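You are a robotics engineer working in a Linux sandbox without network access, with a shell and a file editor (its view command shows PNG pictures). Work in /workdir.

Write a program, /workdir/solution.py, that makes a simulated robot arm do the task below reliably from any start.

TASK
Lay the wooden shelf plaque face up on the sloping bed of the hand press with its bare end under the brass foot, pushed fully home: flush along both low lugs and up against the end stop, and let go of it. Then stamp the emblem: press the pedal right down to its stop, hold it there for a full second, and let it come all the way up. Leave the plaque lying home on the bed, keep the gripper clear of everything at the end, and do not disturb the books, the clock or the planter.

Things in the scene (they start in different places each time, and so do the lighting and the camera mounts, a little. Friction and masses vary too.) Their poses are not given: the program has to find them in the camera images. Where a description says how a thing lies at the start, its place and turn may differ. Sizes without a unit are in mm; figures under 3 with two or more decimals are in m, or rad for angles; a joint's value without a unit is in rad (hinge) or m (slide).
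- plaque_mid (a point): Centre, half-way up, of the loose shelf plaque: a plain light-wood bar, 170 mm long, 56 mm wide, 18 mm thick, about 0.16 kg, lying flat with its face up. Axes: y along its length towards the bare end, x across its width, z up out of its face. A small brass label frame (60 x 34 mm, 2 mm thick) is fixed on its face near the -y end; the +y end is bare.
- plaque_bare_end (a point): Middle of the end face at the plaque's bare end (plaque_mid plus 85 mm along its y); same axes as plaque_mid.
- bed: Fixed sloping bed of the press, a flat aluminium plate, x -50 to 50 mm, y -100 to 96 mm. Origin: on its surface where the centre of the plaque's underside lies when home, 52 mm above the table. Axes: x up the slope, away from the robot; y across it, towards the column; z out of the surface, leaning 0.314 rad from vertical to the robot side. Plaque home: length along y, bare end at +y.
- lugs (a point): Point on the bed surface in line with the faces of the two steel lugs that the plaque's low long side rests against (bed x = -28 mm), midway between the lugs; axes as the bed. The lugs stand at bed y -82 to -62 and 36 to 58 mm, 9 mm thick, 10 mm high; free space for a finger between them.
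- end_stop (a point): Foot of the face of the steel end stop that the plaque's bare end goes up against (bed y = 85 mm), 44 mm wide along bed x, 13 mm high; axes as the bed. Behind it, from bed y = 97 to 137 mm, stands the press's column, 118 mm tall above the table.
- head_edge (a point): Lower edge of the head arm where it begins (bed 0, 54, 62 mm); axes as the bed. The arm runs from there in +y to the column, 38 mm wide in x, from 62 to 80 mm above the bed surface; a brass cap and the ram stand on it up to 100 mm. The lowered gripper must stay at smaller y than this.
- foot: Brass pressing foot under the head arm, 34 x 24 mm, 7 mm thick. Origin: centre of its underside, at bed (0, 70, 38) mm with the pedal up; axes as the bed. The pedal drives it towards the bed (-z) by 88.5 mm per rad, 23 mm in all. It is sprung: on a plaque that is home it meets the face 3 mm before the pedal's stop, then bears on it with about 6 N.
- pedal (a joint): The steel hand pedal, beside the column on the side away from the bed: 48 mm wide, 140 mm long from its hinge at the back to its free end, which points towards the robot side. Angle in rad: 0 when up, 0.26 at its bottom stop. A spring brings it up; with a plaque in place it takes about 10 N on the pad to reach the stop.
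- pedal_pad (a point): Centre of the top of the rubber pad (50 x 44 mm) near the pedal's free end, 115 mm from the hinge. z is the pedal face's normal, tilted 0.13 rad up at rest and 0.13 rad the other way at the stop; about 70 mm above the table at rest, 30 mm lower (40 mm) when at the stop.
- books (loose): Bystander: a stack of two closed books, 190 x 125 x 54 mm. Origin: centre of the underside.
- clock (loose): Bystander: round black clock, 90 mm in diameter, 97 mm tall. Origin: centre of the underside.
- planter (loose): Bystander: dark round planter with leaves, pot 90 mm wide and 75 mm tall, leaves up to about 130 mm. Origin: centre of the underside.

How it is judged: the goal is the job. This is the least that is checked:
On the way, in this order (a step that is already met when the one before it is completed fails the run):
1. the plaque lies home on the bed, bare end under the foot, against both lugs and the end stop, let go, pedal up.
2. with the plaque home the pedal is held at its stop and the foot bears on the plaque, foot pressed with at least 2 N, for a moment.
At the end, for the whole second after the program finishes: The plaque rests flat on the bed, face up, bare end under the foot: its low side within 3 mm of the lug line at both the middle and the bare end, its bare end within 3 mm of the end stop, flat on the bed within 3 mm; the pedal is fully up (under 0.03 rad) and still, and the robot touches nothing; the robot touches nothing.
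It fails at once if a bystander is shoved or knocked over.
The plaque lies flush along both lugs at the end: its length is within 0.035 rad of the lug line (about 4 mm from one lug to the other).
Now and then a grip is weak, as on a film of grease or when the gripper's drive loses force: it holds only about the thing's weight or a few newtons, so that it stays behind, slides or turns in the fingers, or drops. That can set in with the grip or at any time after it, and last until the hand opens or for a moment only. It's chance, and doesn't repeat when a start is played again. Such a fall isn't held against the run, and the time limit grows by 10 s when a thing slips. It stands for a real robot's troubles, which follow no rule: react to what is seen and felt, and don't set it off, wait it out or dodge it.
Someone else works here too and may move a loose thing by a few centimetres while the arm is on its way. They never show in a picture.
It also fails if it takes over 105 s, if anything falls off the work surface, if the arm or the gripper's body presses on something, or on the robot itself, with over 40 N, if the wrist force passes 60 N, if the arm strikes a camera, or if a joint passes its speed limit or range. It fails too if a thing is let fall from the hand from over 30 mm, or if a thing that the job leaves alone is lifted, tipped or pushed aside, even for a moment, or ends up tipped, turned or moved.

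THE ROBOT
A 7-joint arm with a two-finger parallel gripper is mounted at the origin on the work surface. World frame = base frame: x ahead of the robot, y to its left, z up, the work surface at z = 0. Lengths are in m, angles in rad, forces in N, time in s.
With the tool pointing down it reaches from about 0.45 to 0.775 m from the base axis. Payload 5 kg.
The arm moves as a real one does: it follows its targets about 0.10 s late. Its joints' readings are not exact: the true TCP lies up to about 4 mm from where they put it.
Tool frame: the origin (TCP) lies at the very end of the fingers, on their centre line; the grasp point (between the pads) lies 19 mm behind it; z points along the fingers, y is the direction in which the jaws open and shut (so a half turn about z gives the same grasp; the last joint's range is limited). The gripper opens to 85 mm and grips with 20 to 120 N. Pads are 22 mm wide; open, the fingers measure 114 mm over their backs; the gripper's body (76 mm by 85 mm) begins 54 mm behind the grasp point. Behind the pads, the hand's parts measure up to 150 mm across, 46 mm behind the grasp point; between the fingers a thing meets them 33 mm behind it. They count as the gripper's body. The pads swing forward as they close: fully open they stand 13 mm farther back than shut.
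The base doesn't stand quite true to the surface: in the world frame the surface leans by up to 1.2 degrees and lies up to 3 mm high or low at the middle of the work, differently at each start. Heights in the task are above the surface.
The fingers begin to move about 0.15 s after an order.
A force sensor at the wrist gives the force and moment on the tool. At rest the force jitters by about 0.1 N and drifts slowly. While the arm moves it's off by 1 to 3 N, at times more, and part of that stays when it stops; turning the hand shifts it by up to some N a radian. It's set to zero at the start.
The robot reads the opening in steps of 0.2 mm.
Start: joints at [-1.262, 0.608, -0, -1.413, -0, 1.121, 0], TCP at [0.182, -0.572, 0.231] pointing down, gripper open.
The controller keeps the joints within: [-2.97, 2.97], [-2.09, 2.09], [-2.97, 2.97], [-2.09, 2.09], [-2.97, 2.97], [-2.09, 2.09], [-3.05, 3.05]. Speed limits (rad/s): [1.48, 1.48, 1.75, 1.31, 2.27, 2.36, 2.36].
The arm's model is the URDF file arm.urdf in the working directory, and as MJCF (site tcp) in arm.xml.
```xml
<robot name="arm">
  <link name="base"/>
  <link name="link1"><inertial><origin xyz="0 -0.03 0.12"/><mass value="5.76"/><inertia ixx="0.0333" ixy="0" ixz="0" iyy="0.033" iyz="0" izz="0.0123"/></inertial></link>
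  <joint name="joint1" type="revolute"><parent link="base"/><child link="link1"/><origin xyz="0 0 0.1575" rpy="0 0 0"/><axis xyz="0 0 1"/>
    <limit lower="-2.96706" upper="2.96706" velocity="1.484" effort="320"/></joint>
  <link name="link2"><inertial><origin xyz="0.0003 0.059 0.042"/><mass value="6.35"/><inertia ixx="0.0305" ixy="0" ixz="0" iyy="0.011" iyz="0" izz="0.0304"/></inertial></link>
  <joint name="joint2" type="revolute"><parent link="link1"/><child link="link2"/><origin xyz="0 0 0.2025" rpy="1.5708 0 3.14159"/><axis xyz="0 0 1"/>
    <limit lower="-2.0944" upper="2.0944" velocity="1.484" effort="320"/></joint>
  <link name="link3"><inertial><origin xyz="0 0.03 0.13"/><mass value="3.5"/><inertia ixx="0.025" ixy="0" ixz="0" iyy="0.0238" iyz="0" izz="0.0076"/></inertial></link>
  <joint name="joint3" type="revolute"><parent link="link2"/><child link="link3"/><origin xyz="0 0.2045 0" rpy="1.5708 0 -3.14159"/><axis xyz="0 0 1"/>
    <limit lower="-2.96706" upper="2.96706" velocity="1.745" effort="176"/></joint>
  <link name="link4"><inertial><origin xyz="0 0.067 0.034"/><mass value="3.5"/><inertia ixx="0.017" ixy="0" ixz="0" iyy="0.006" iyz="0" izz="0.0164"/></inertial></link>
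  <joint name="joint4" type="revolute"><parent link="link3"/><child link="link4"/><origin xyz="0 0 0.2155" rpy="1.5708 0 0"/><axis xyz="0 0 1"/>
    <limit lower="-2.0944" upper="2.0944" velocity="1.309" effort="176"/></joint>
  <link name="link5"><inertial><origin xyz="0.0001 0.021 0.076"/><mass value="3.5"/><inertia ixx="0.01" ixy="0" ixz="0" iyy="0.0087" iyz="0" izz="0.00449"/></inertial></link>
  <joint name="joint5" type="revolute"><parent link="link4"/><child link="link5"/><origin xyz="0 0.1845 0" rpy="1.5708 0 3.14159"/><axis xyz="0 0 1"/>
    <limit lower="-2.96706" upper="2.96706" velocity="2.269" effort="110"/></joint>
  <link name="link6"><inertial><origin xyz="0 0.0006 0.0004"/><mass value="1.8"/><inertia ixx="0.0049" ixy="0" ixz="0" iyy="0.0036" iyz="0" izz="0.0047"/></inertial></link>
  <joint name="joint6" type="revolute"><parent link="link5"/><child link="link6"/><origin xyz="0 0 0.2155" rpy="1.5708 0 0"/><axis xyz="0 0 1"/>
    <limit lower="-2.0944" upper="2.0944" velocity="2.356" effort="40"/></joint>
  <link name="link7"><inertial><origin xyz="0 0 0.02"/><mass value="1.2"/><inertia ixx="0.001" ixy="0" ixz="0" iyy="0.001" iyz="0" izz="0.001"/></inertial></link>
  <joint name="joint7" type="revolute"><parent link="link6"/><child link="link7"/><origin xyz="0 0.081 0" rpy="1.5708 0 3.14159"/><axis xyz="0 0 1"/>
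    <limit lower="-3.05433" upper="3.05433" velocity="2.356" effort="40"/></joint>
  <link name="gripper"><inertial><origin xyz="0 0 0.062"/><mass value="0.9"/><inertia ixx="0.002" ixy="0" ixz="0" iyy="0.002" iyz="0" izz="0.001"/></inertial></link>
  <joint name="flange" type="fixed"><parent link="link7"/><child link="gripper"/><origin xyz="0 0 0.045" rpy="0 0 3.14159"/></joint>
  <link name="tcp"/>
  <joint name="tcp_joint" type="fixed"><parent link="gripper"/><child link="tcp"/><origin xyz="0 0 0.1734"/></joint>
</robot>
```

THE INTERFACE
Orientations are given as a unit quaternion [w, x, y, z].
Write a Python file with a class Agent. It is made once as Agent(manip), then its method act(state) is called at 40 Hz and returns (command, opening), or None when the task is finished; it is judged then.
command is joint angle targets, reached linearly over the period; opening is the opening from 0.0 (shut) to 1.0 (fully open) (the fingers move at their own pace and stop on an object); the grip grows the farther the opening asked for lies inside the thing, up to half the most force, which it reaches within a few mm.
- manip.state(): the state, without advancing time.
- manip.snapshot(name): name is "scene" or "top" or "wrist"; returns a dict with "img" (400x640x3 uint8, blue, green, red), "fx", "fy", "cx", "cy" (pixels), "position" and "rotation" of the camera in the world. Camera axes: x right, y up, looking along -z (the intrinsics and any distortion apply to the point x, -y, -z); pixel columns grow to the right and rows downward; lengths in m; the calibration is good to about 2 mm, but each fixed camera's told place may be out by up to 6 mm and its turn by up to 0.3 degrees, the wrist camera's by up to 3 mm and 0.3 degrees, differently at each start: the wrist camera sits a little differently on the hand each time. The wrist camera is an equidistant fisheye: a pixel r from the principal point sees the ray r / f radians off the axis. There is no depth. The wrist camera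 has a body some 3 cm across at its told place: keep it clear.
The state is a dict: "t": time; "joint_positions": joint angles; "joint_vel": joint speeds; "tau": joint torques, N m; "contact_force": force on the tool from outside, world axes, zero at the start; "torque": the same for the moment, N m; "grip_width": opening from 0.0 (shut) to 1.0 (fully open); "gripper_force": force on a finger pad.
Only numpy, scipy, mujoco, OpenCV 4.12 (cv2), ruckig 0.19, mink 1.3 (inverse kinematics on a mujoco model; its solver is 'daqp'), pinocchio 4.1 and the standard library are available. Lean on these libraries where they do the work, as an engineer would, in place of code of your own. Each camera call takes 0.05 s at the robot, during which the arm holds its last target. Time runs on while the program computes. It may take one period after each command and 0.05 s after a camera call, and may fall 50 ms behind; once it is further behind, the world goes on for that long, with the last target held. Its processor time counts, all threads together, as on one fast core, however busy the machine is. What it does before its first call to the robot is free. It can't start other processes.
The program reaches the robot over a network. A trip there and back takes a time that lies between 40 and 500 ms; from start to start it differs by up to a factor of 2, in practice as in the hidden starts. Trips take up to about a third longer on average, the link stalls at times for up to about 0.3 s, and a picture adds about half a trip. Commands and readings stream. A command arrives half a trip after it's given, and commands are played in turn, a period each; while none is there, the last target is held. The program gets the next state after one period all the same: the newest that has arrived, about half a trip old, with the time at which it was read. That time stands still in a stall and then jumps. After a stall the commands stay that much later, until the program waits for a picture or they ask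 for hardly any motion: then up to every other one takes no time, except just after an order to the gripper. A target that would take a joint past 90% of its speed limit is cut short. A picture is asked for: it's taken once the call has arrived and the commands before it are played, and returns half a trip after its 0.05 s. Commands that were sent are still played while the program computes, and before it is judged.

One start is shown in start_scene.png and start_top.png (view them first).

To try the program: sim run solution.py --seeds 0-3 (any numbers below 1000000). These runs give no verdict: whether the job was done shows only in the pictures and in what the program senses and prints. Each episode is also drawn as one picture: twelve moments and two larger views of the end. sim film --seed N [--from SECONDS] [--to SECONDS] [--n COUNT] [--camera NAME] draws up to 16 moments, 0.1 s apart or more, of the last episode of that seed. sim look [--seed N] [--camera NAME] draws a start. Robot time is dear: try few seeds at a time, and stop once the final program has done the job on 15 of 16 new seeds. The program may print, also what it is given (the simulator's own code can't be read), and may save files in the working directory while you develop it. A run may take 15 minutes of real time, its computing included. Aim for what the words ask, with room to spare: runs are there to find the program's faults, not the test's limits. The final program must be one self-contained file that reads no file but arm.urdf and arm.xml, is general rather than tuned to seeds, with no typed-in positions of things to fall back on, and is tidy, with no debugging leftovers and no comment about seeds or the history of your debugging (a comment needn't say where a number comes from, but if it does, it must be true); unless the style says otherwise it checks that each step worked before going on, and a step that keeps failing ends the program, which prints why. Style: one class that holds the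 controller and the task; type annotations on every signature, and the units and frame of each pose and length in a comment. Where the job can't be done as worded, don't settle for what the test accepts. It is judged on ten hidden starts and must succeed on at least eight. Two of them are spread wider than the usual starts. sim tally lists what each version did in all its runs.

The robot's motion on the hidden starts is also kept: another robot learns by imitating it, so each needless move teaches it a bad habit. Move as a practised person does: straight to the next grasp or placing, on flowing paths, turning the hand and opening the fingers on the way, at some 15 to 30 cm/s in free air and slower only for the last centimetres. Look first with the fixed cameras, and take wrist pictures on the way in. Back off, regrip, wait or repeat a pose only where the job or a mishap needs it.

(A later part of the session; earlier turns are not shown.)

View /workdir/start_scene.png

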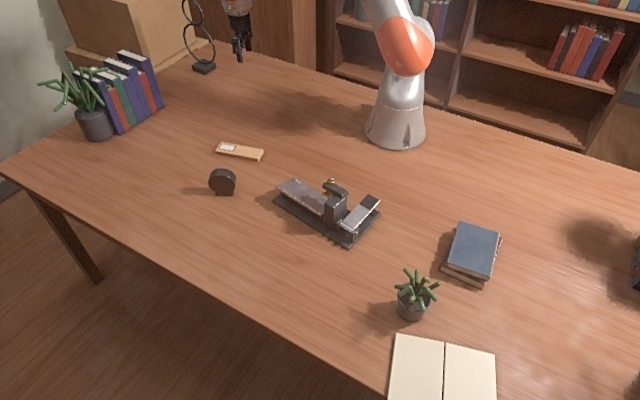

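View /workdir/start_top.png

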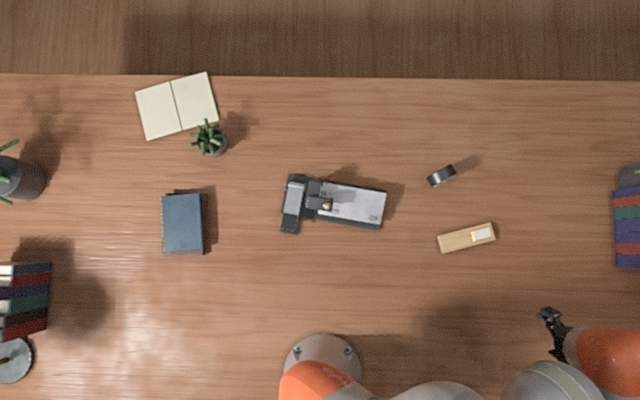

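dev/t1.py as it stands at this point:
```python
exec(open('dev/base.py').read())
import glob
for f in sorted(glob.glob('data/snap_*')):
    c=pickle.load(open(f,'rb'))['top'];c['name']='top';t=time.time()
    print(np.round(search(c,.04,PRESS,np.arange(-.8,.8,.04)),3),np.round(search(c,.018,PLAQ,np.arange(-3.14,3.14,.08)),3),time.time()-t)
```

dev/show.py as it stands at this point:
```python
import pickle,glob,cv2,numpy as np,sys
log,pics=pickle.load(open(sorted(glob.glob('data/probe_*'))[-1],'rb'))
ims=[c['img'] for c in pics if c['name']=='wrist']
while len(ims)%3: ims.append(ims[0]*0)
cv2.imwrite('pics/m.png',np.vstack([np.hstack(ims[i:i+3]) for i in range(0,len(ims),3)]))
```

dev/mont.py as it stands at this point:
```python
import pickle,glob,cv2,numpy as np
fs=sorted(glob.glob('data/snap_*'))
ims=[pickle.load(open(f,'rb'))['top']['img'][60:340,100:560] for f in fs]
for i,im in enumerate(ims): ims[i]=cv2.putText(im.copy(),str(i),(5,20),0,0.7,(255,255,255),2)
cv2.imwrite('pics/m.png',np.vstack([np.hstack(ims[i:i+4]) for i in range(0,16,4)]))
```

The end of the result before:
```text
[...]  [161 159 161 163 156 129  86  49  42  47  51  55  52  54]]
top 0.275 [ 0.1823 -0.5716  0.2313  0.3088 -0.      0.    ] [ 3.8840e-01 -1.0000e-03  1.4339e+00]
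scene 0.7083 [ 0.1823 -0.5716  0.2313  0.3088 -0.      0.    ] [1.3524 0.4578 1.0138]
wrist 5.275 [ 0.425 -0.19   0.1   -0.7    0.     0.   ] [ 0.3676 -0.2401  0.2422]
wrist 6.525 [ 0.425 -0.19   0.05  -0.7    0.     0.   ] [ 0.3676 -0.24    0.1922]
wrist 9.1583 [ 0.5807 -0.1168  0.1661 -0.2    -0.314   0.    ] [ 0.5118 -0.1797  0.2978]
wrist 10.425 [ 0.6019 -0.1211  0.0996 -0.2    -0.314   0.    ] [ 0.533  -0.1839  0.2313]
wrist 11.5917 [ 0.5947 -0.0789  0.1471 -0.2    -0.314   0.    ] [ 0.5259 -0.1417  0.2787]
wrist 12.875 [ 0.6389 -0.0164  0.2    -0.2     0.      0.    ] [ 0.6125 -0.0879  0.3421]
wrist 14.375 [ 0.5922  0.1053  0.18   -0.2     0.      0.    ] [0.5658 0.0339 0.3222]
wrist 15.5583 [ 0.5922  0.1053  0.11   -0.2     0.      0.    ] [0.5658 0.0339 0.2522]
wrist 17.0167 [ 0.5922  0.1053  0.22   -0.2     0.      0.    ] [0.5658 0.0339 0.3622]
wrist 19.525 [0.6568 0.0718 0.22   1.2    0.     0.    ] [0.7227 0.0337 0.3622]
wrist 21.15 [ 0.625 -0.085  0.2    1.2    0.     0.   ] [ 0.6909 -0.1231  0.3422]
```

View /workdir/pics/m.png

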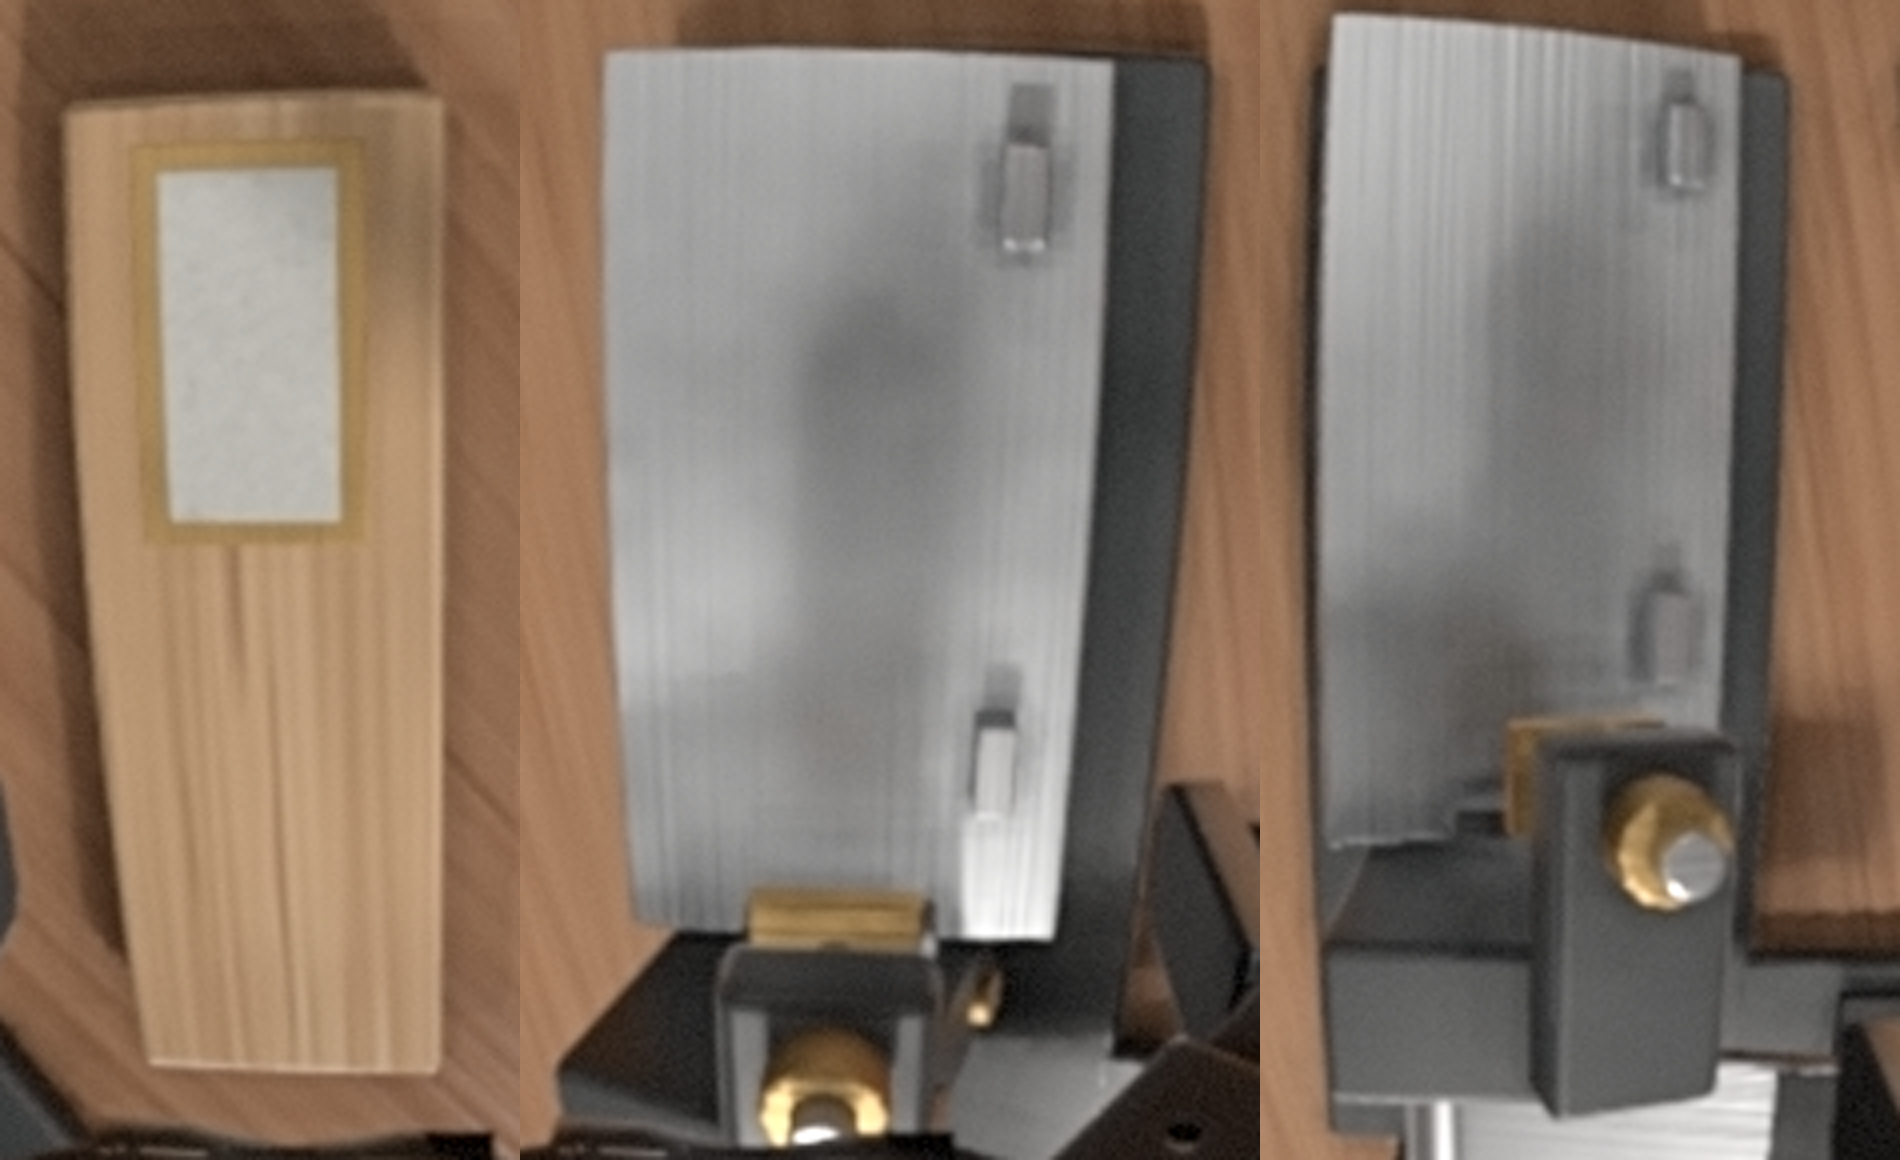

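```bash
cd /workdir; cat > dev/fit.py <<'E'
def outline(x0,x1,y0,y1,z,T=np.eye(4),sides=(0,1,2,3),step=.003):
    c=np.array([[x0,y0,z],[x1,y0,z],[x1,y1,z],[x0,y1,z]]);rows=[]
    for i in sides:
        a,b=c[i],c[(i+1)%4];L=np.linalg.norm(b-a);t=(b-a)/L
        p=a+np.arange(.002,L-.0015,step)[:,None]*t
        rows.append(np.stack([apply(T,p),apply(T,p+1e-3*t),apply(T,p+1e-3*np.cross(t,[0,0,1]))],1))
    return np.concatenate(rows)
def hidden(eye,P,boxes):
    out=np.zeros(len(P),bool)
    for T,lo,hi in boxes:
        Ti=np.linalg.inv(T);e=apply(Ti,eye);d=apply(Ti,P)-e+1e-12
        a,b=(np.array(lo)-e)/d,(np.array(hi)-e)/d
        n,f=np.minimum(a,b).max(1),np.maximum(a,b).min(1)
        out|=(n<f)&(n<.99)&(f>0)
    return out
def nudge(T,d):
    D=np.eye(4);D[:3,:3]=cv2.Rodrigues(d[3:])[0];D[:3,3]=d[:3];return T@D
def fit(c,E,T0,sig,boxes=(),radii=(10,6,3,2),draw=None):
    img=c['img'].astype('f4');d=np.zeros(6);sig=np.array(sig)
    Y=img@np.float32([.114,.587,.299]);F=np.dstack([Y,1.5*(img[...,2]-Y),1.5*(img[...,0]-Y)])
    for R in radii:
        W=apply(nudge(T0,d),E);uv=project(c,W);p=uv[:,0]
        t=uv[:,1]-p;n=np.c_[t[:,1],-t[:,0]];n/=np.linalg.norm(n,axis=1)[:,None]
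        ok=~hidden(c['position'],W[:,0],boxes)&(p>3).all(1)&(p<[636,396]).all(1)
        s=np.arange(-R-1.5,R+1.6,.5);g=(p[:,None]+s[:,None]*n[:,None]).astype('f4')
        prof=cv2.remap(F,g[...,0],g[...,1],cv2.INTER_CUBIC,borderMode=1)
        G=np.linalg.norm(prof[:,4:]-prof[:,:-4],axis=2);s=s[2:-2]
        k=(G*np.exp(-.5*(s/R)**2))[:,1:-1].argmax(1)+1;i=np.arange(len(k))
        a,b,e=G[i,k-1],G[i,k],G[i,k+1]
        off=s[k]+.5*np.clip(.5*(a-e)/np.minimum(a-2*b+e,-1e-6),-1,1);good=ok&(b>10)
        tgt=p+off[:,None]*n
        res=lambda d:((project(c,apply(nudge(T0,d),E[:,0]))-tgt)*n).sum(1)
        r=res(d);J=np.stack([(res(d+1e-5*v)-r)/1e-5 for v in np.eye(6)],1);d0=d.copy();r0=r
        for sc in (R/2,R/3,R/4,R/5):
            w=good/(1+(r/sc)**2)**2
            H=J.T@(w[:,None]*J)+np.diag(1/sig**2);d=d-np.linalg.solve(H,J.T@(w*r)+d/sig**2);r=r0+J@(d-d0)
    if draw is not None:
        for q,gd,rr in zip(project(c,apply(nudge(T0,d),E[:,0]))[ok],good[ok],r[ok]):
            cv2.circle(draw,(int((q[0]+.5)*2),int((q[1]+.5)*2)),1,(0,255,0) if gd and abs(rr)<1 else (0,0,255),-1)
    return nudge(T0,d),(good&(abs(r)<1)).sum()/max(ok.sum(),1),ok.sum(),np.sqrt(np.diag(np.linalg.inv(H)))
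E
cat > dev/t2.py <<'E'
exec(open('dev/base.py').read());exec(open('dev/fit.py').read())
import glob
np.set_printoptions(suppress=True,precision=4,linewidth=200)
log,pics=pickle.load(open(sorted(glob.glob('data/probe_*'))[0],'rb'))
P0=pose((.625,-.085,0),-.2);E=outline(-.05,.05,-.1,.096,0,BED)
def hb(c):
    H=pose(c['x'][:3],*c['x'][3:]);w=.0425
    return [(H,(w-.004,-.014,.005),(.08,.014,.07)),(H,(-.08,-.014,.005),(-w+.004,.014,.07)),(H,(-.08,-.022,.05),(.08,.03,.09)),(H,(-.045,-.04,.095),(.045,.04,.2))]
Ps={};out=[]
for i in (0,1,4,5,6,7,11,12):
    c=pics[i];P=P0
    for it in range(2):
        dr=cv2.resize(c['img'],None,fx=2,fy=2)
        P,q,n,sd=fit(c,E,P,[.01,.01,.01 if i>1 else .001]+[.02 if i>1 else .001]*2+[.05],hb(c)+[(P@BED,(-.022,.052,.036),(.022,.14,.1)),(P,(-.04,.097,0),(.04,.137,.118))],draw=dr,radii=(10,6,3,2) if i>1 else (3,2,2))
    print(i,coords(P),q,n,sd);Ps[i]=P;out.append(dr[:,320:960])
    if i==4:P0=P
for i in (2,3):
    c=pics[i];K=pose((.425,-.19,0),-.7)
    dr=cv2.resize(c['img'],None,fx=2,fy=2)
    for it in range(3): K,q,n,sd=fit(c,outline(-.028,.028,-.085,.085,.0175),K,[.02,.02,.005,.02,.02,.1],hb(c),radii=(25,10,6,3,2) if it==0 else (4,2),draw=dr if it==2 else None)
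    print(i,coords(K),q,n,sd);out.append(dr[:,320:960])
cv2.imwrite('pics/m.png',cv2.resize(np.vstack([np.hstack(out[:5]),np.hstack(out[5:])]),None,fx=.6,fy=.6,interpolation=3))
pickle.dump((Ps,K),open('data/Ps.pkl','wb'))
E
python dev/t2.py
```

View /workdir/pics/m.png

```text
0 [ 0.6291 -0.0849  0.0003 -0.2033  0.      0.    ] 0.9325842696629213 178 [0.0004 0.0006 0.001  0.001  0.001  0.0056]
1 [ 0.632  -0.0751 -0.0001 -0.2259  0.0001  0.    ] 0.8731343283582089 134 [0.0008 0.0014 0.001  0.001  0.001  0.0091]
4 [ 0.625  -0.0851 -0.0026 -0.2227  0.0011  0.0152] 1.0 125 [0.0009 0.0006 0.0007 0.0109 0.0197 0.0045]
5 [ 0.6249 -0.0849 -0.0029 -0.2222  0.0024  0.0143] 1.0 90 [0.001  0.0007 0.0008 0.0116 0.0195 0.0058]
6 [ 0.6247 -0.0847 -0.0029 -0.2232 -0.0041  0.0119] 1.0 144 [0.0008 0.0004 0.0005 0.0079 0.0186 0.0032]
7 [ 0.6234 -0.0829 -0.0004 -0.2241  0.0091  0.0368] 0.9877300613496932 163 [0.0004 0.0003 0.0006 0.0097 0.0081 0.0021]
11 [ 0.6232 -0.0821  0.0064 -0.2269  0.0132  0.0353] 0.8768115942028986 138 [0.0008 0.0015 0.002  0.0117 0.0094 0.0031]
12 [ 0.6216 -0.0869  0.0009 -0.2231  0.0508  0.0189] 0.9642857142857143 168 [0.0004 0.0004 0.0008 0.0114 0.0059 0.0024]
2 [ 0.4355 -0.2014 -0.0036 -0.7002  0.0015  0.0196] 0.9911504424778761 113 [0.0004 0.0003 0.0009 0.0133 0.0198 0.0025]
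3 [ 0.4317 -0.2006 -0.007  -0.859   0.0017  0.0025] 0.17525773195876287 97 [0.0005 0.0005 0.0024 0.0199 0.02   0.0101]
```

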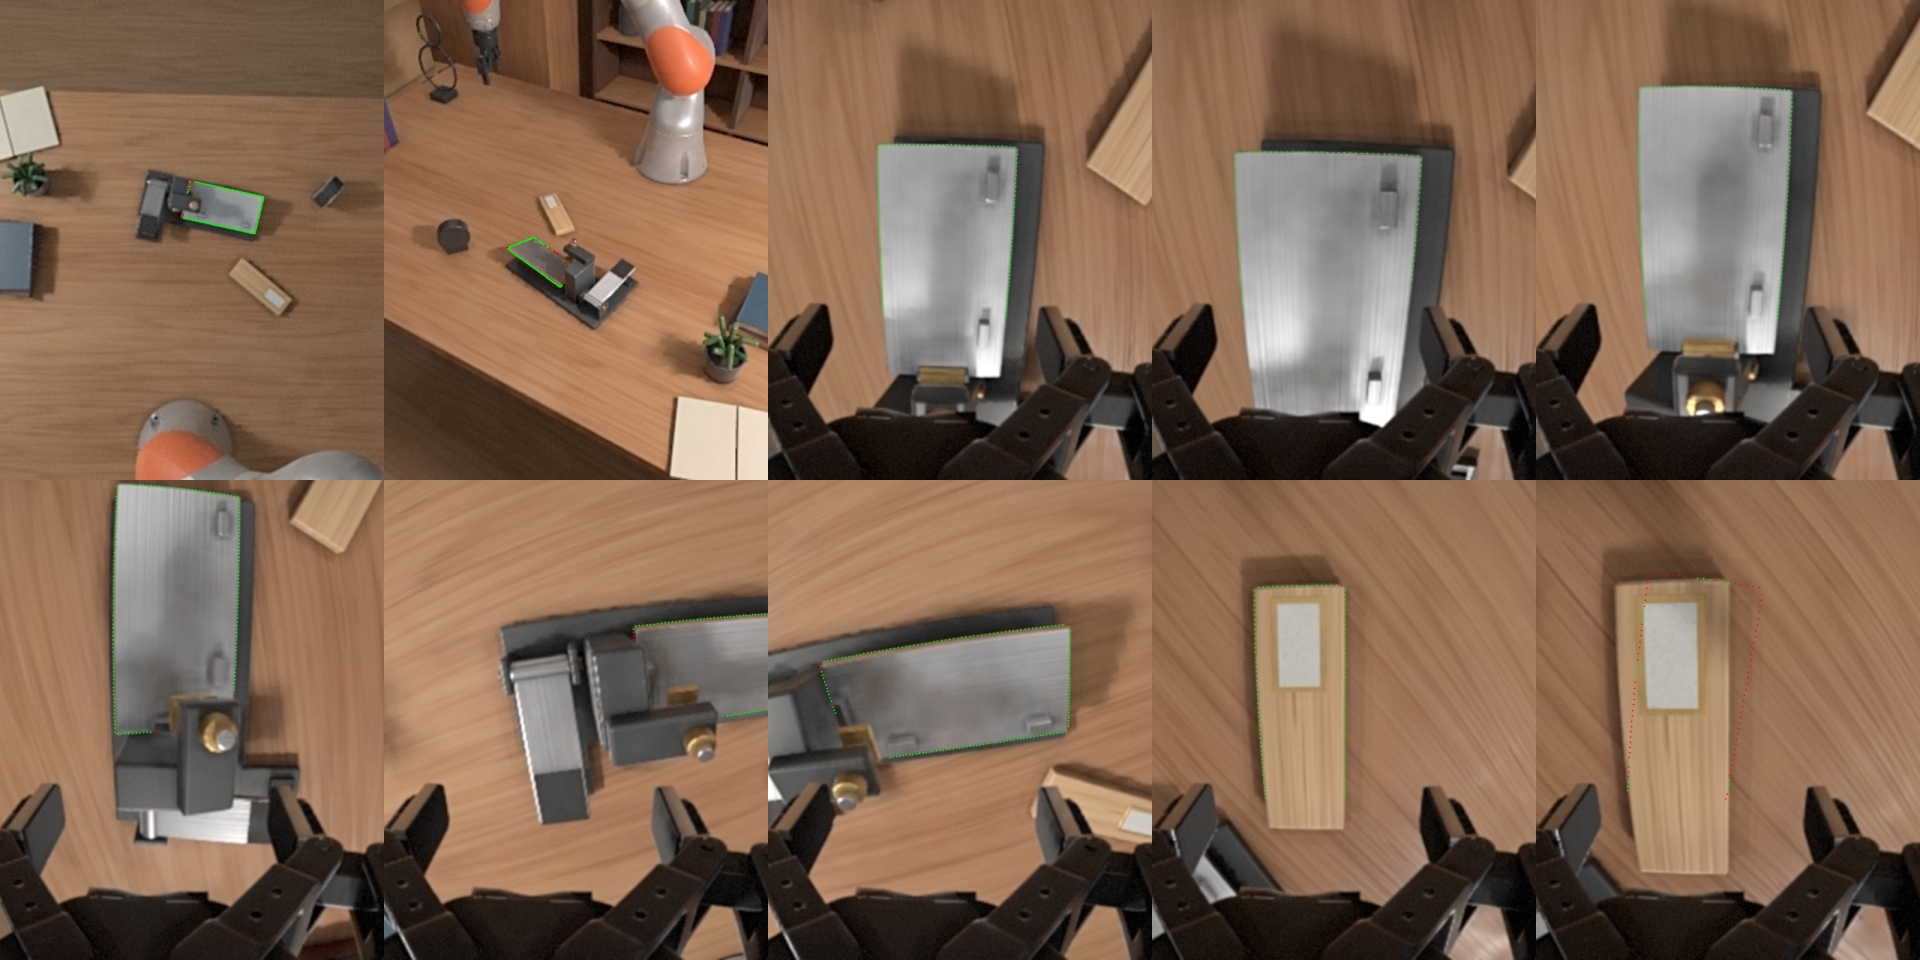

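```bash
cd /workdir; cat > dev/t3.py <<'E'
exec(open('dev/base.py').read());exec(open('dev/fit.py').read())
import glob
from scipy.optimize import least_squares
np.set_printoptions(suppress=True,precision=4,linewidth=200)
log,pics=pickle.load(open(sorted(glob.glob('data/probe_*'))[0],'rb'))
Ps,K=pickle.load(open('data/Ps.pkl','rb'))
P=pose((.6245,-.0845,-.002),-.223,0.002,.017)
def ortho(c,T,xr,yr,res=.0004):
    X,Y=np.meshgrid(np.arange(*xr,res),np.arange(*yr,res))
    uv=project(c,apply(T,np.stack([X,Y,0*X],-1))).astype('f4');o=cv2.remap(c['img'],uv[...,0],uv[...,1],2)
    for x in np.arange(np.ceil(xr[0]*50)/50,xr[1],.02):
        u=int(round((x-xr[0])/res));o[::4,min(u,o.shape[1]-1)]=(0,255,255);cv2.putText(o,str(round(x*1e3)),(u,12),0,.4,(255,255,255))
    for y in np.arange(np.ceil(yr[0]*50)/50,yr[1],.02):
        u=int(round((y-yr[0])/res));o[min(u,o.shape[0]-1),::4]=(0,255,255);cv2.putText(o,str(round(y*1e3)),(0,u),0,.4,(255,255,255))
    return o
a=np.hstack([ortho(pics[i],P@pose((0,0,.008)),(-.14,.1),(-.12,.24)) for i in (6,10,12)])
b=np.hstack([ortho(pics[i],P@pose((-.08,0,.07),pitch=.13),(-.06,.18),(.12,.24)) for i in (8,9,11)])
cv2.imwrite('pics/m.png',np.vstack([a,b]))
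K,*_=fit(pics[3],outline(-.028,.028,-.085,.085,.0175),pose((.4355,-.2014,-.0036),-.7),[.02,.02,.005,.02,.02,.1]);print(coords(K))
cv2.imwrite('pics/m2.png',ortho(pics[3],K@pose((0,0,.020)),(-.04,.04),(-.1,.0),.0001))
E
python dev/t3.py
```

View /workdir/pics/m.png

View /workdir/pics/m2.png

```text
[ 0.4352 -0.2018 -0.0044 -0.7008  0.0012  0.0192]
```

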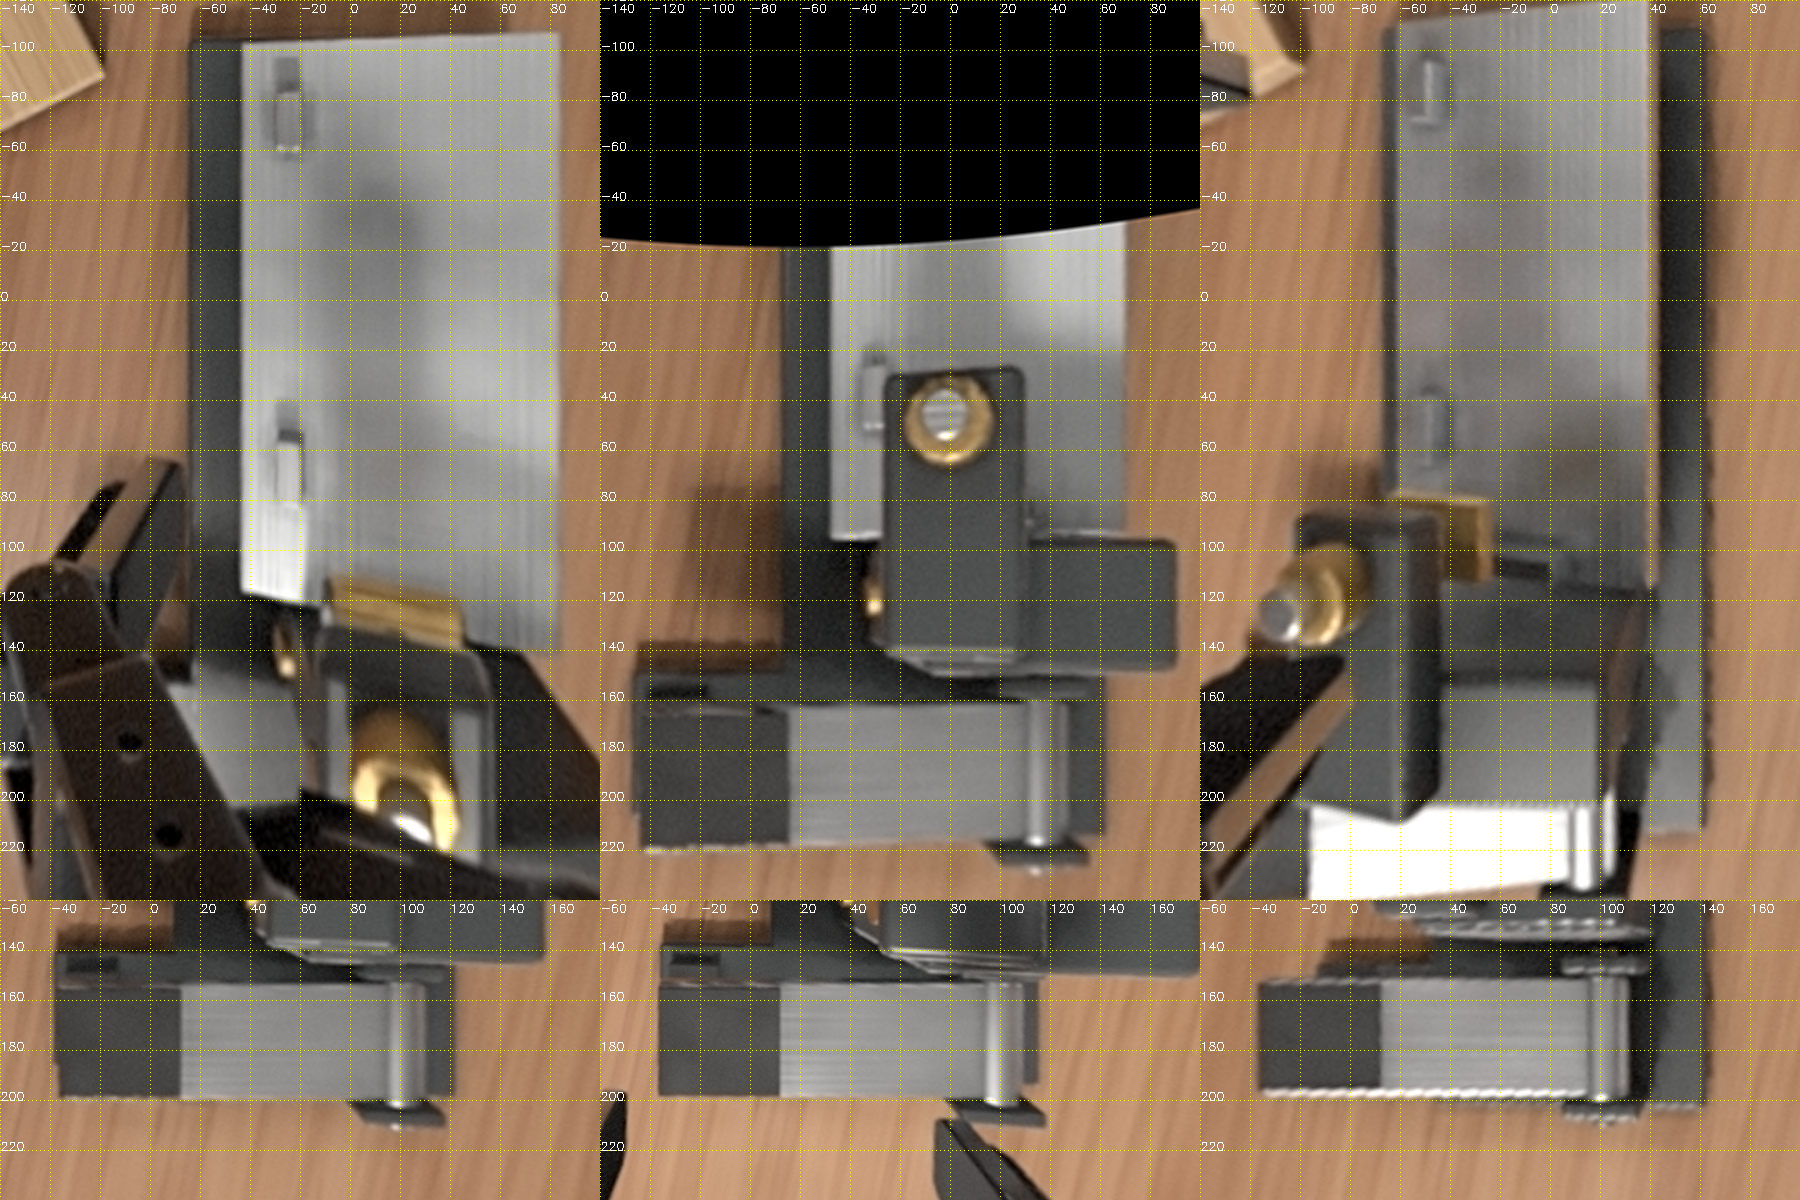

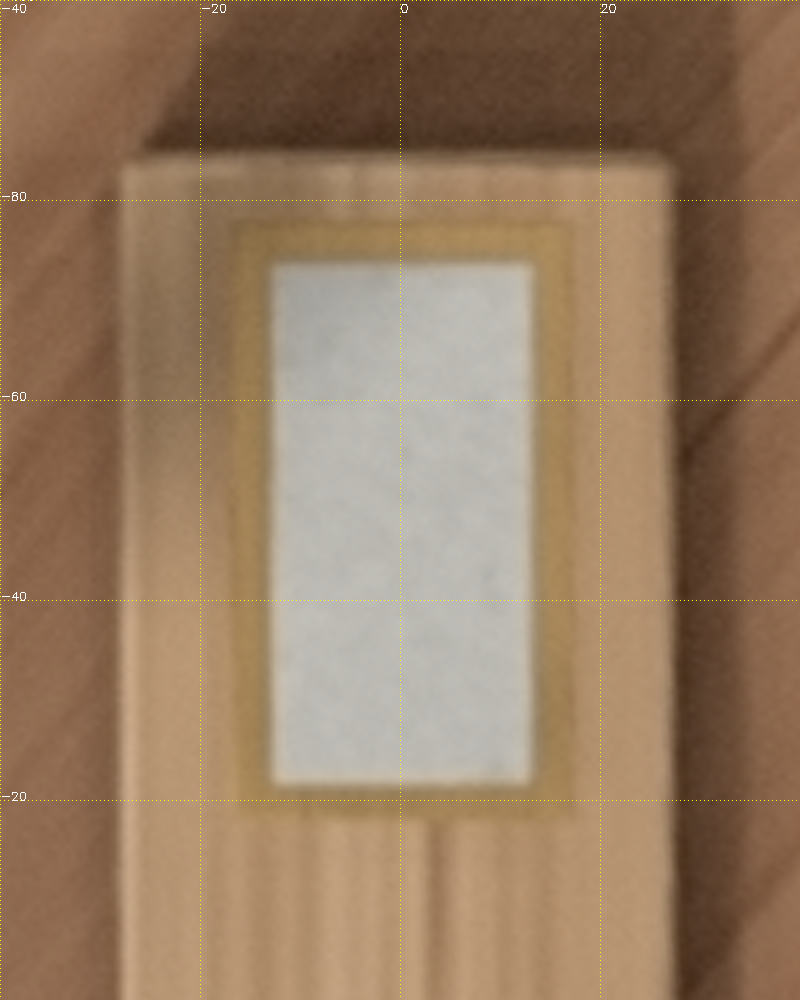

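```bash
cd /workdir; cat dev/base.py dev/fit.py - > dev/p2.py <<'E'
def hb(H,w):
    return [(H,(w-.003,-.014,.0),(.08,.014,.07)),(H,(-.08,-.014,.0),(-w+.003,.014,.07)),(H,(.012,-.022,.05),(.08,.03,.09)),(H,(-.08,-.022,.05),(-.012,.03,.09)),(H,(-.045,-.034,.10),(.045,.04,.2))]
PE=np.concatenate([outline(-.028,.028,-.085,.085,.0175),outline(-.013,.013,-.0735,-.0215,.02)])
class Agent(Base):
    def H(s): return pose(s.x[:3],*s.x[3:])
    def probe(s,tag,d,v,F,L):
        s.tag=tag;f0=s.s['contact_force'].copy();a=s.x[:3].copy()
        while np.linalg.norm(s.x[:3]-a)<L and -(s.s['contact_force']-f0)@d<F:
            s.x[:3]+=d*v*DT;yield
        yield from s.wait(1);print(tag,np.linalg.norm(s.x[:3]-a),s.s['contact_force']-f0)
    def run(s):
        P=pose((.6245,-.0845,-.002),-.223,0.002,.017);B=P@BED
        K=pose((.4352,-.2018,-.004),-.7,0,.019)
        yield from s.move(K@pose((0,-.01,.06)));yield from s.wait(.3);c=s.look('wrist')
        K,q,*_=fit(c,PE,K,[.02,.02,.005,.02,.02,.1],hb(s.H(),.0425));print(coords(K),q)
        if q<.8: return
        s.open=.88;G=pose((0,-.01,.002));s.tag='grasp'
        yield from s.move(K@G,.1);yield from s.wait(.2);s.open=.4;yield from s.wait(1.2);s.look('wrist');s.tag='lift'
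        yield from s.move(K@pose((0,0,.1))@G)
        yield from s.move(B@pose((0,-.035,.028),pitch=.09)@G);yield from s.wait(.3);c=s.look('wrist');H=s.H()
        K,q,*_=fit(c,PE,H@np.linalg.inv(G),[.005,.005,.003,.02,.005,.02],hb(H,.028));print(coords(np.linalg.inv(K)@H),q);G=np.linalg.inv(K)@H
        P2,q,*_=fit(c,outline(-.05,.05,-.1,.096,0,BED),P,[.01,.01,.01,.02,.02,.05],hb(H,.028)+[(K,(-.03,-.087,0),(.03,.087,.018))]);print(coords(P2),q)
        yield from s.move(B@pose((.004,-.006,.016))@G,.1)
        yield from s.move(B@pose((.004,-.006,.004))@G,.1);yield from s.wait(.7)
        yield from s.probe('z',-B[:3,2],.002,10,.01);s.look('wrist')
        yield from s.probe('z2',B[:3,2],.002,8,.004)
        yield from s.probe('x',-B[:3,0],.002,10,.01)
        yield from s.probe('y',B[:3,1],.002,10,.012);s.look('wrist');s.tag='open'
        s.open=.85;yield from s.wait(.8)
        yield from s.move(B@pose((0,-.01,.05)));yield from s.wait(.3);s.look('wrist');s.open=0.
        yield from s.move(P@pose((-.05,0,.18)));yield from s.move(P@pose((-.093,.175,.18)));yield from s.move(P@pose((-.093,.175,.08)));yield from s.wait(.6);s.look('wrist')
        yield from s.probe('p1',-P[:3,2],.012,14,.03)
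        yield from s.probe('p2',-P[:3,2],.002,13,.018);s.look('wrist');s.tag='up'
        yield from s.move(P@pose((-.093,.175,.12)),.06);yield from s.wait(.3);s.look('wrist')
E
sim run dev/p2.py --seeds 2; python dev/show.py
cat > dev/plot.py <<'E'
import pickle,glob,numpy as np,sys
exec(open('dev/base.py').read())
np.set_printoptions(suppress=True,precision=2,linewidth=200)
log,pics=pickle.load(open(sorted(glob.glob('data/probe_*'))[-1],'rb'))
P=pose((.6245,-.0845,-.002),-.223,0.002,.017);B=P@BED
for i,(tag,x,xm,st) in enumerate(log):
    if tag and i%8==0:
        F=P if tag[0] in'pu' else B;Fi=np.linalg.inv(F)
        print(tag,round(st['t'],2),apply(Fi,x[:3])*1e3,apply(Fi,xm[:3])*1e3,st['contact_force']@F[:3,:3],st['torque']@F[:3,:3],round(st['grip_width']*85,1),round(st['gripper_force'],1))
E
python dev/plot.py
```

View /workdir/pics/m.png

```text
seed 2: ran (4.79 s)
  peaks (forces smoothed over 0.04 s; joint_speed as a share of its limit): {'wrist_N': 0.7, 'joint_speed': 0.4}
  printed:
    [ 4.30615068e-01 -2.02731581e-01 -4.20387151e-03 -7.10654382e-01
     -1.02745482e-04  1.90801235e-02] 0.41040462427745666
seed 2 drawn, picture: /workdir/pics/film_18_2.png
1 run
```

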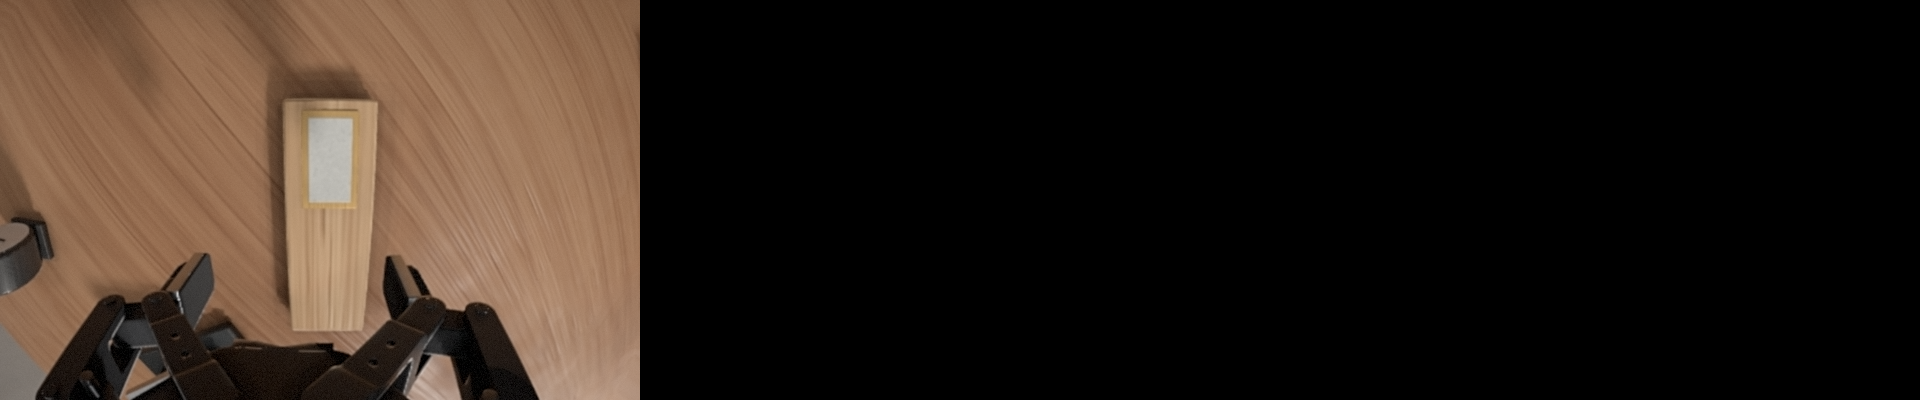

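```bash
cd /workdir; cat > dev/srch.py <<'E'
def maps(c):
    L=np.log(cv2.GaussianBlur(c['img'].astype('f4'),(0,0),.8)+8);red=L[...,2]-L[...,1]
    s=red[::4,::4];red/=np.median(s[s>.15])
    grey=np.clip((.42-red)/.2,0,1);wood=np.clip((.92-red)/.2,0,1)-grey
    return np.dstack([wood,grey,np.clip(L[...,1]-np.median(L[::4,::4,1]),-.5,.5)])
PLAQ=[((-.042,.042,-.099,.099),(-1,0,-1)),((-.028,.028,-.085,.085),(1,-.3,1)),((-.013,.013,-.0735,-.0215),(0,2,1))]
PRESS=[((-.086,.082,-.124,.232),(0,-1,0)),((-.145,.082,.128,.232),(0,-1,0)),((-.066,.062,-.104,.212),(0,1,0)),((-.125,.062,.148,.212),(0,1,0))]
def srch(c,T,z,tmpl,span,yaws,res,boxes=()):
    n=int(max(np.hypot(max(abs(b[0]),abs(b[1])),max(abs(b[2]),abs(b[3]))) for b,_ in tmpl)/res)+1
    ax=[np.arange(-int(s/res)-n,int(s/res)+n+1)*res for s in span]
    X,Y=np.meshgrid(*ax,indexing='ij');W=apply(T,np.stack([X,Y,0*X+z],-1));uv=project(c,W).astype('f4')
    o=cv2.remap(maps(c),uv[...,0],uv[...,1],1);o[hidden(c['position'],W.reshape(-1,3),boxes).reshape(X.shape)]=0
    x,y=np.meshgrid(*[np.arange(-n,n+1)*res]*2,indexing='ij');best=(-9,)
    for a in yaws:
        u,v=x*np.cos(a)+y*np.sin(a),-x*np.sin(a)+y*np.cos(a);k=np.zeros(u.shape+(3,),'f4')
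        for (x0,x1,y0,y1),val in tmpl:
            w=np.clip(np.minimum(np.minimum(u-x0,x1-u),np.minimum(v-y0,y1-v))/res+.5,0,1)[...,None];k+=w*(np.float32(val)-k)
        e=cv2.matchTemplate(o,k,cv2.TM_CCORR)/np.maximum(k,0).sum()
        i,j=np.unravel_index(e.argmax(),e.shape)
        if e[i,j]>best[0]:best=(e[i,j],T@pose((ax[0][i+n],ax[1][j+n],0),a))
    return best
def hb(H,w):
    return [(H,(w-.003,-.014,.0),(.08,.014,.07)),(H,(-.08,-.014,.0),(-w+.003,.014,.07)),(H,(.012,-.022,.05),(.08,.03,.09)),(H,(-.08,-.022,.05),(-.012,.03,.09)),(H,(-.045,-.034,.10),(.045,.04,.2))]
PE=np.concatenate([outline(-.028,.028,-.085,.085,.0175),outline(-.013,.013,-.0735,-.0215,.02)])
E
cat > dev/t1.py <<'E'
for f in('base','fit','srch'):exec(open(f'dev/{f}.py').read())
import glob
np.set_printoptions(suppress=True,precision=4,linewidth=200)
for f in sorted(glob.glob('data/snap_*')):
    c=pickle.load(open(f,'rb'))['top'];c['name']='top';t=time.time()
    a,P=srch(c,pose((.55,0,0)),.03,PRESS,(.3,.45),np.arange(-1.2,1.21,.15),.012);t1=time.time()-t
    b,K=srch(c,pose((.5,0,0)),.018,PLAQ,(.35,.62),np.arange(-3.14,3.14,.2),.01);t2=time.time()-t
    b2,K=srch(c,K,.018,PLAQ,(.012,.012),np.arange(-.15,.16,.05),.003)
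    K,q,*_=fit(c,PE[:150],K,[.01,.01,.0005,.001,.001,.1],radii=(2,2))
    m=maps(c);uv=project(c,apply(K,[0,.04,.018])).round().astype(int)
    print(round(a,2),coords(P)[[0,1,3]],round(b,2),round(b2,2),coords(K)[[0,1,3]],round(q,2),m[uv[1],uv[0]],round(t1,2),round(t2,2))
for f,i in ((0,2),(0,3),(1,0)):
    c=pickle.load(open(sorted(glob.glob('data/probe_*'))[f],'rb'))[1][i];H=pose(c['x'][:3],*c['x'][3:]);t=time.time()
    b,K=srch(c,pose((.425,-.19,0),-.7),.018,PLAQ,(.07,.07),np.arange(-.6,.61,.06),.004,hb(H,.0425));t1=time.time()-t
    K,q,n,sd=fit(c,PE,K,[.01,.01,.005,.02,.02,.1],hb(H,.0425));print(b,coords(K),q,n,sd,t1,time.time()-t)
E
python dev/t1.py
python - <<'E'
s=open('/workdir/dev/p2.py').read()
i=s.index('def hb(H,w)');j=s.index('class Agent')
s=s[:i]+open('/workdir/dev/srch.py').read()+s[j:]
s=s.replace("        K,q,*_=fit(c,PE,K,[.02","        _,K=srch(c,K,.018,PLAQ,(.07,.07),np.arange(-.6,.61,.06),.004,hb(s.H(),.0425))\n        K,q,*_=fit(c,PE,K,[.02")
open('/workdir/dev/p2.py','w').write(s)
E
```

```text
0.91 [0.622 0.156 0.3  ] 0.62 0.69 [ 0.4379 -0.3627 -0.4281] 1.0 [1.     0.     0.3651] 0.07 0.19
0.89 [ 0.61  -0.036 -0.3  ] 0.68 0.69 [ 0.5297 -0.24    0.6142] 1.0 [0.8351 0.     0.2913] 0.06 0.18
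0.9 [ 0.634 -0.084 -0.15 ] 0.61 0.68 [ 0.4234 -0.1904 -0.6821] 1.0 [1.     0.     0.3362] 0.07 0.18
0.91 [ 0.61  -0.036 -0.   ] 0.65 0.68 [ 0.4026 -0.2574 -0.7913] 1.0 [1.     0.     0.3473] 0.06 0.18
0.88 [ 0.574 -0.036 -0.15 ] 0.51 0.56 [ 0.4533 -0.3256 -0.3171] 0.99 [0.8714 0.     0.2138] 0.07 0.19
0.94 [ 0.562  0.132 -0.15 ] 0.6 0.68 [ 0.4045 -0.3361 -1.0243] 1.0 [1.     0.     0.2696] 0.05 0.16
0.93 [ 0.478 -0.012 -0.15 ] 0.68 0.7 [ 0.4333 -0.2823  0.4322] 1.0 [0.9051 0.     0.352 ] 0.05 0.15
0.96 [0.61 0.06 0.15] 0.68 0.71 [ 0.41   -0.3533 -0.412 ] 0.88 [1.     0.     0.4098] 0.05 0.15
0.83 [ 0.61  -0.036 -0.15 ] 0.64 0.67 [ 0.5606 -0.2964 -0.4732] 1.0 [1.     0.     0.4039] 0.05 0.13
0.91 [ 0.718 -0.096  0.15 ] 0.6 0.67 [ 0.5779 -0.2247  0.9364] 1.0 [1.     0.     0.3306] 0.06 0.15
0.82 [ 0.574  0.036 -0.15 ] 0.63 0.69 [ 0.4075 -0.3969  0.5586] 1.0 [1.     0.     0.3718] 0.06 0.15
0.9 [ 0.502 -0.072 -0.3  ] 0.65 0.64 [ 0.4299 -0.3401 -0.5567] 1.0 [0.8562 0.     0.2876] 0.05 0.15
0.92 [ 0.55   0.012 -0.15 ] 0.72 0.71 [ 0.5403 -0.2993 -0.3219] 1.0 [1.     0.     0.3146] 0.06 0.15
0.91 [ 0.55   0.084 -0.15 ] 0.64 0.66 [ 0.4697 -0.1535 -0.9073] 1.0 [1.     0.     0.3443] 0.05 0.15
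0.92 [0.526 0.096 0.15 ] 0.64 0.71 [ 0.3507 -0.3904  0.3611] 0.95 [1.    0.    0.289] 0.05 0.13
0.85 [ 0.622  0.    -0.15 ] 0.62 0.65 [ 0.5194 -0.2732 -0.2081] 1.0 [1.     0.     0.2717] 0.05 0.14
0.67813593 [ 0.4351 -0.2019 -0.0039 -0.6999  0.0008  0.011 ] 0.968421052631579 190 [0.0003 0.0002 0.0006 0.0069 0.0137 0.002 ] 0.05748271942138672 0.07190084457397461
0.63152367 [ 0.4351 -0.2019 -0.0043 -0.7003  0.0064  0.0192] 0.9874213836477987 159 [0.0002 0.0001 0.0003 0.0049 0.0123 0.0023] 0.05820274353027344 0.07088971138000488
0.5514013 [ 0.419  -0.193  -0.004  -0.7006 -0.0064  0.0137] 0.9760479041916168 167 [0.0002 0.0002 0.0004 0.0058 0.015  0.002 ] 0.055805206298828125 0.06703042984008789
```

```bash
cd /workdir; sim run dev/p2.py --seeds 2; python dev/show.py; python dev/plot.py
```

View /workdir/pics/m.png

```text
seed 2: stopped at 9.31 s: the force at the wrist passed 60 N (9.31 s, 0.05 s of it while the program computed)
  peaks (forces smoothed over 0.04 s; joint_speed as a share of its limit): {'wrist_N': 62.13, 'joint_speed': 0.4}
  printed:
    [ 0.41897593 -0.19290505 -0.0041348  -0.7007773  -0.00408142  0.01607261] 0.9700598802395209
    [ 0.00083948 -0.00969949  0.00358406  0.00310609 -0.0012339   0.00148448] 0.981651376146789
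    [ 0.62495222 -0.0845946  -0.00282022 -0.22227801  0.00196834  0.01427255] 1.0
seed 2 drawn, picture: /workdir/pics/film_19_2.png
1 run
```

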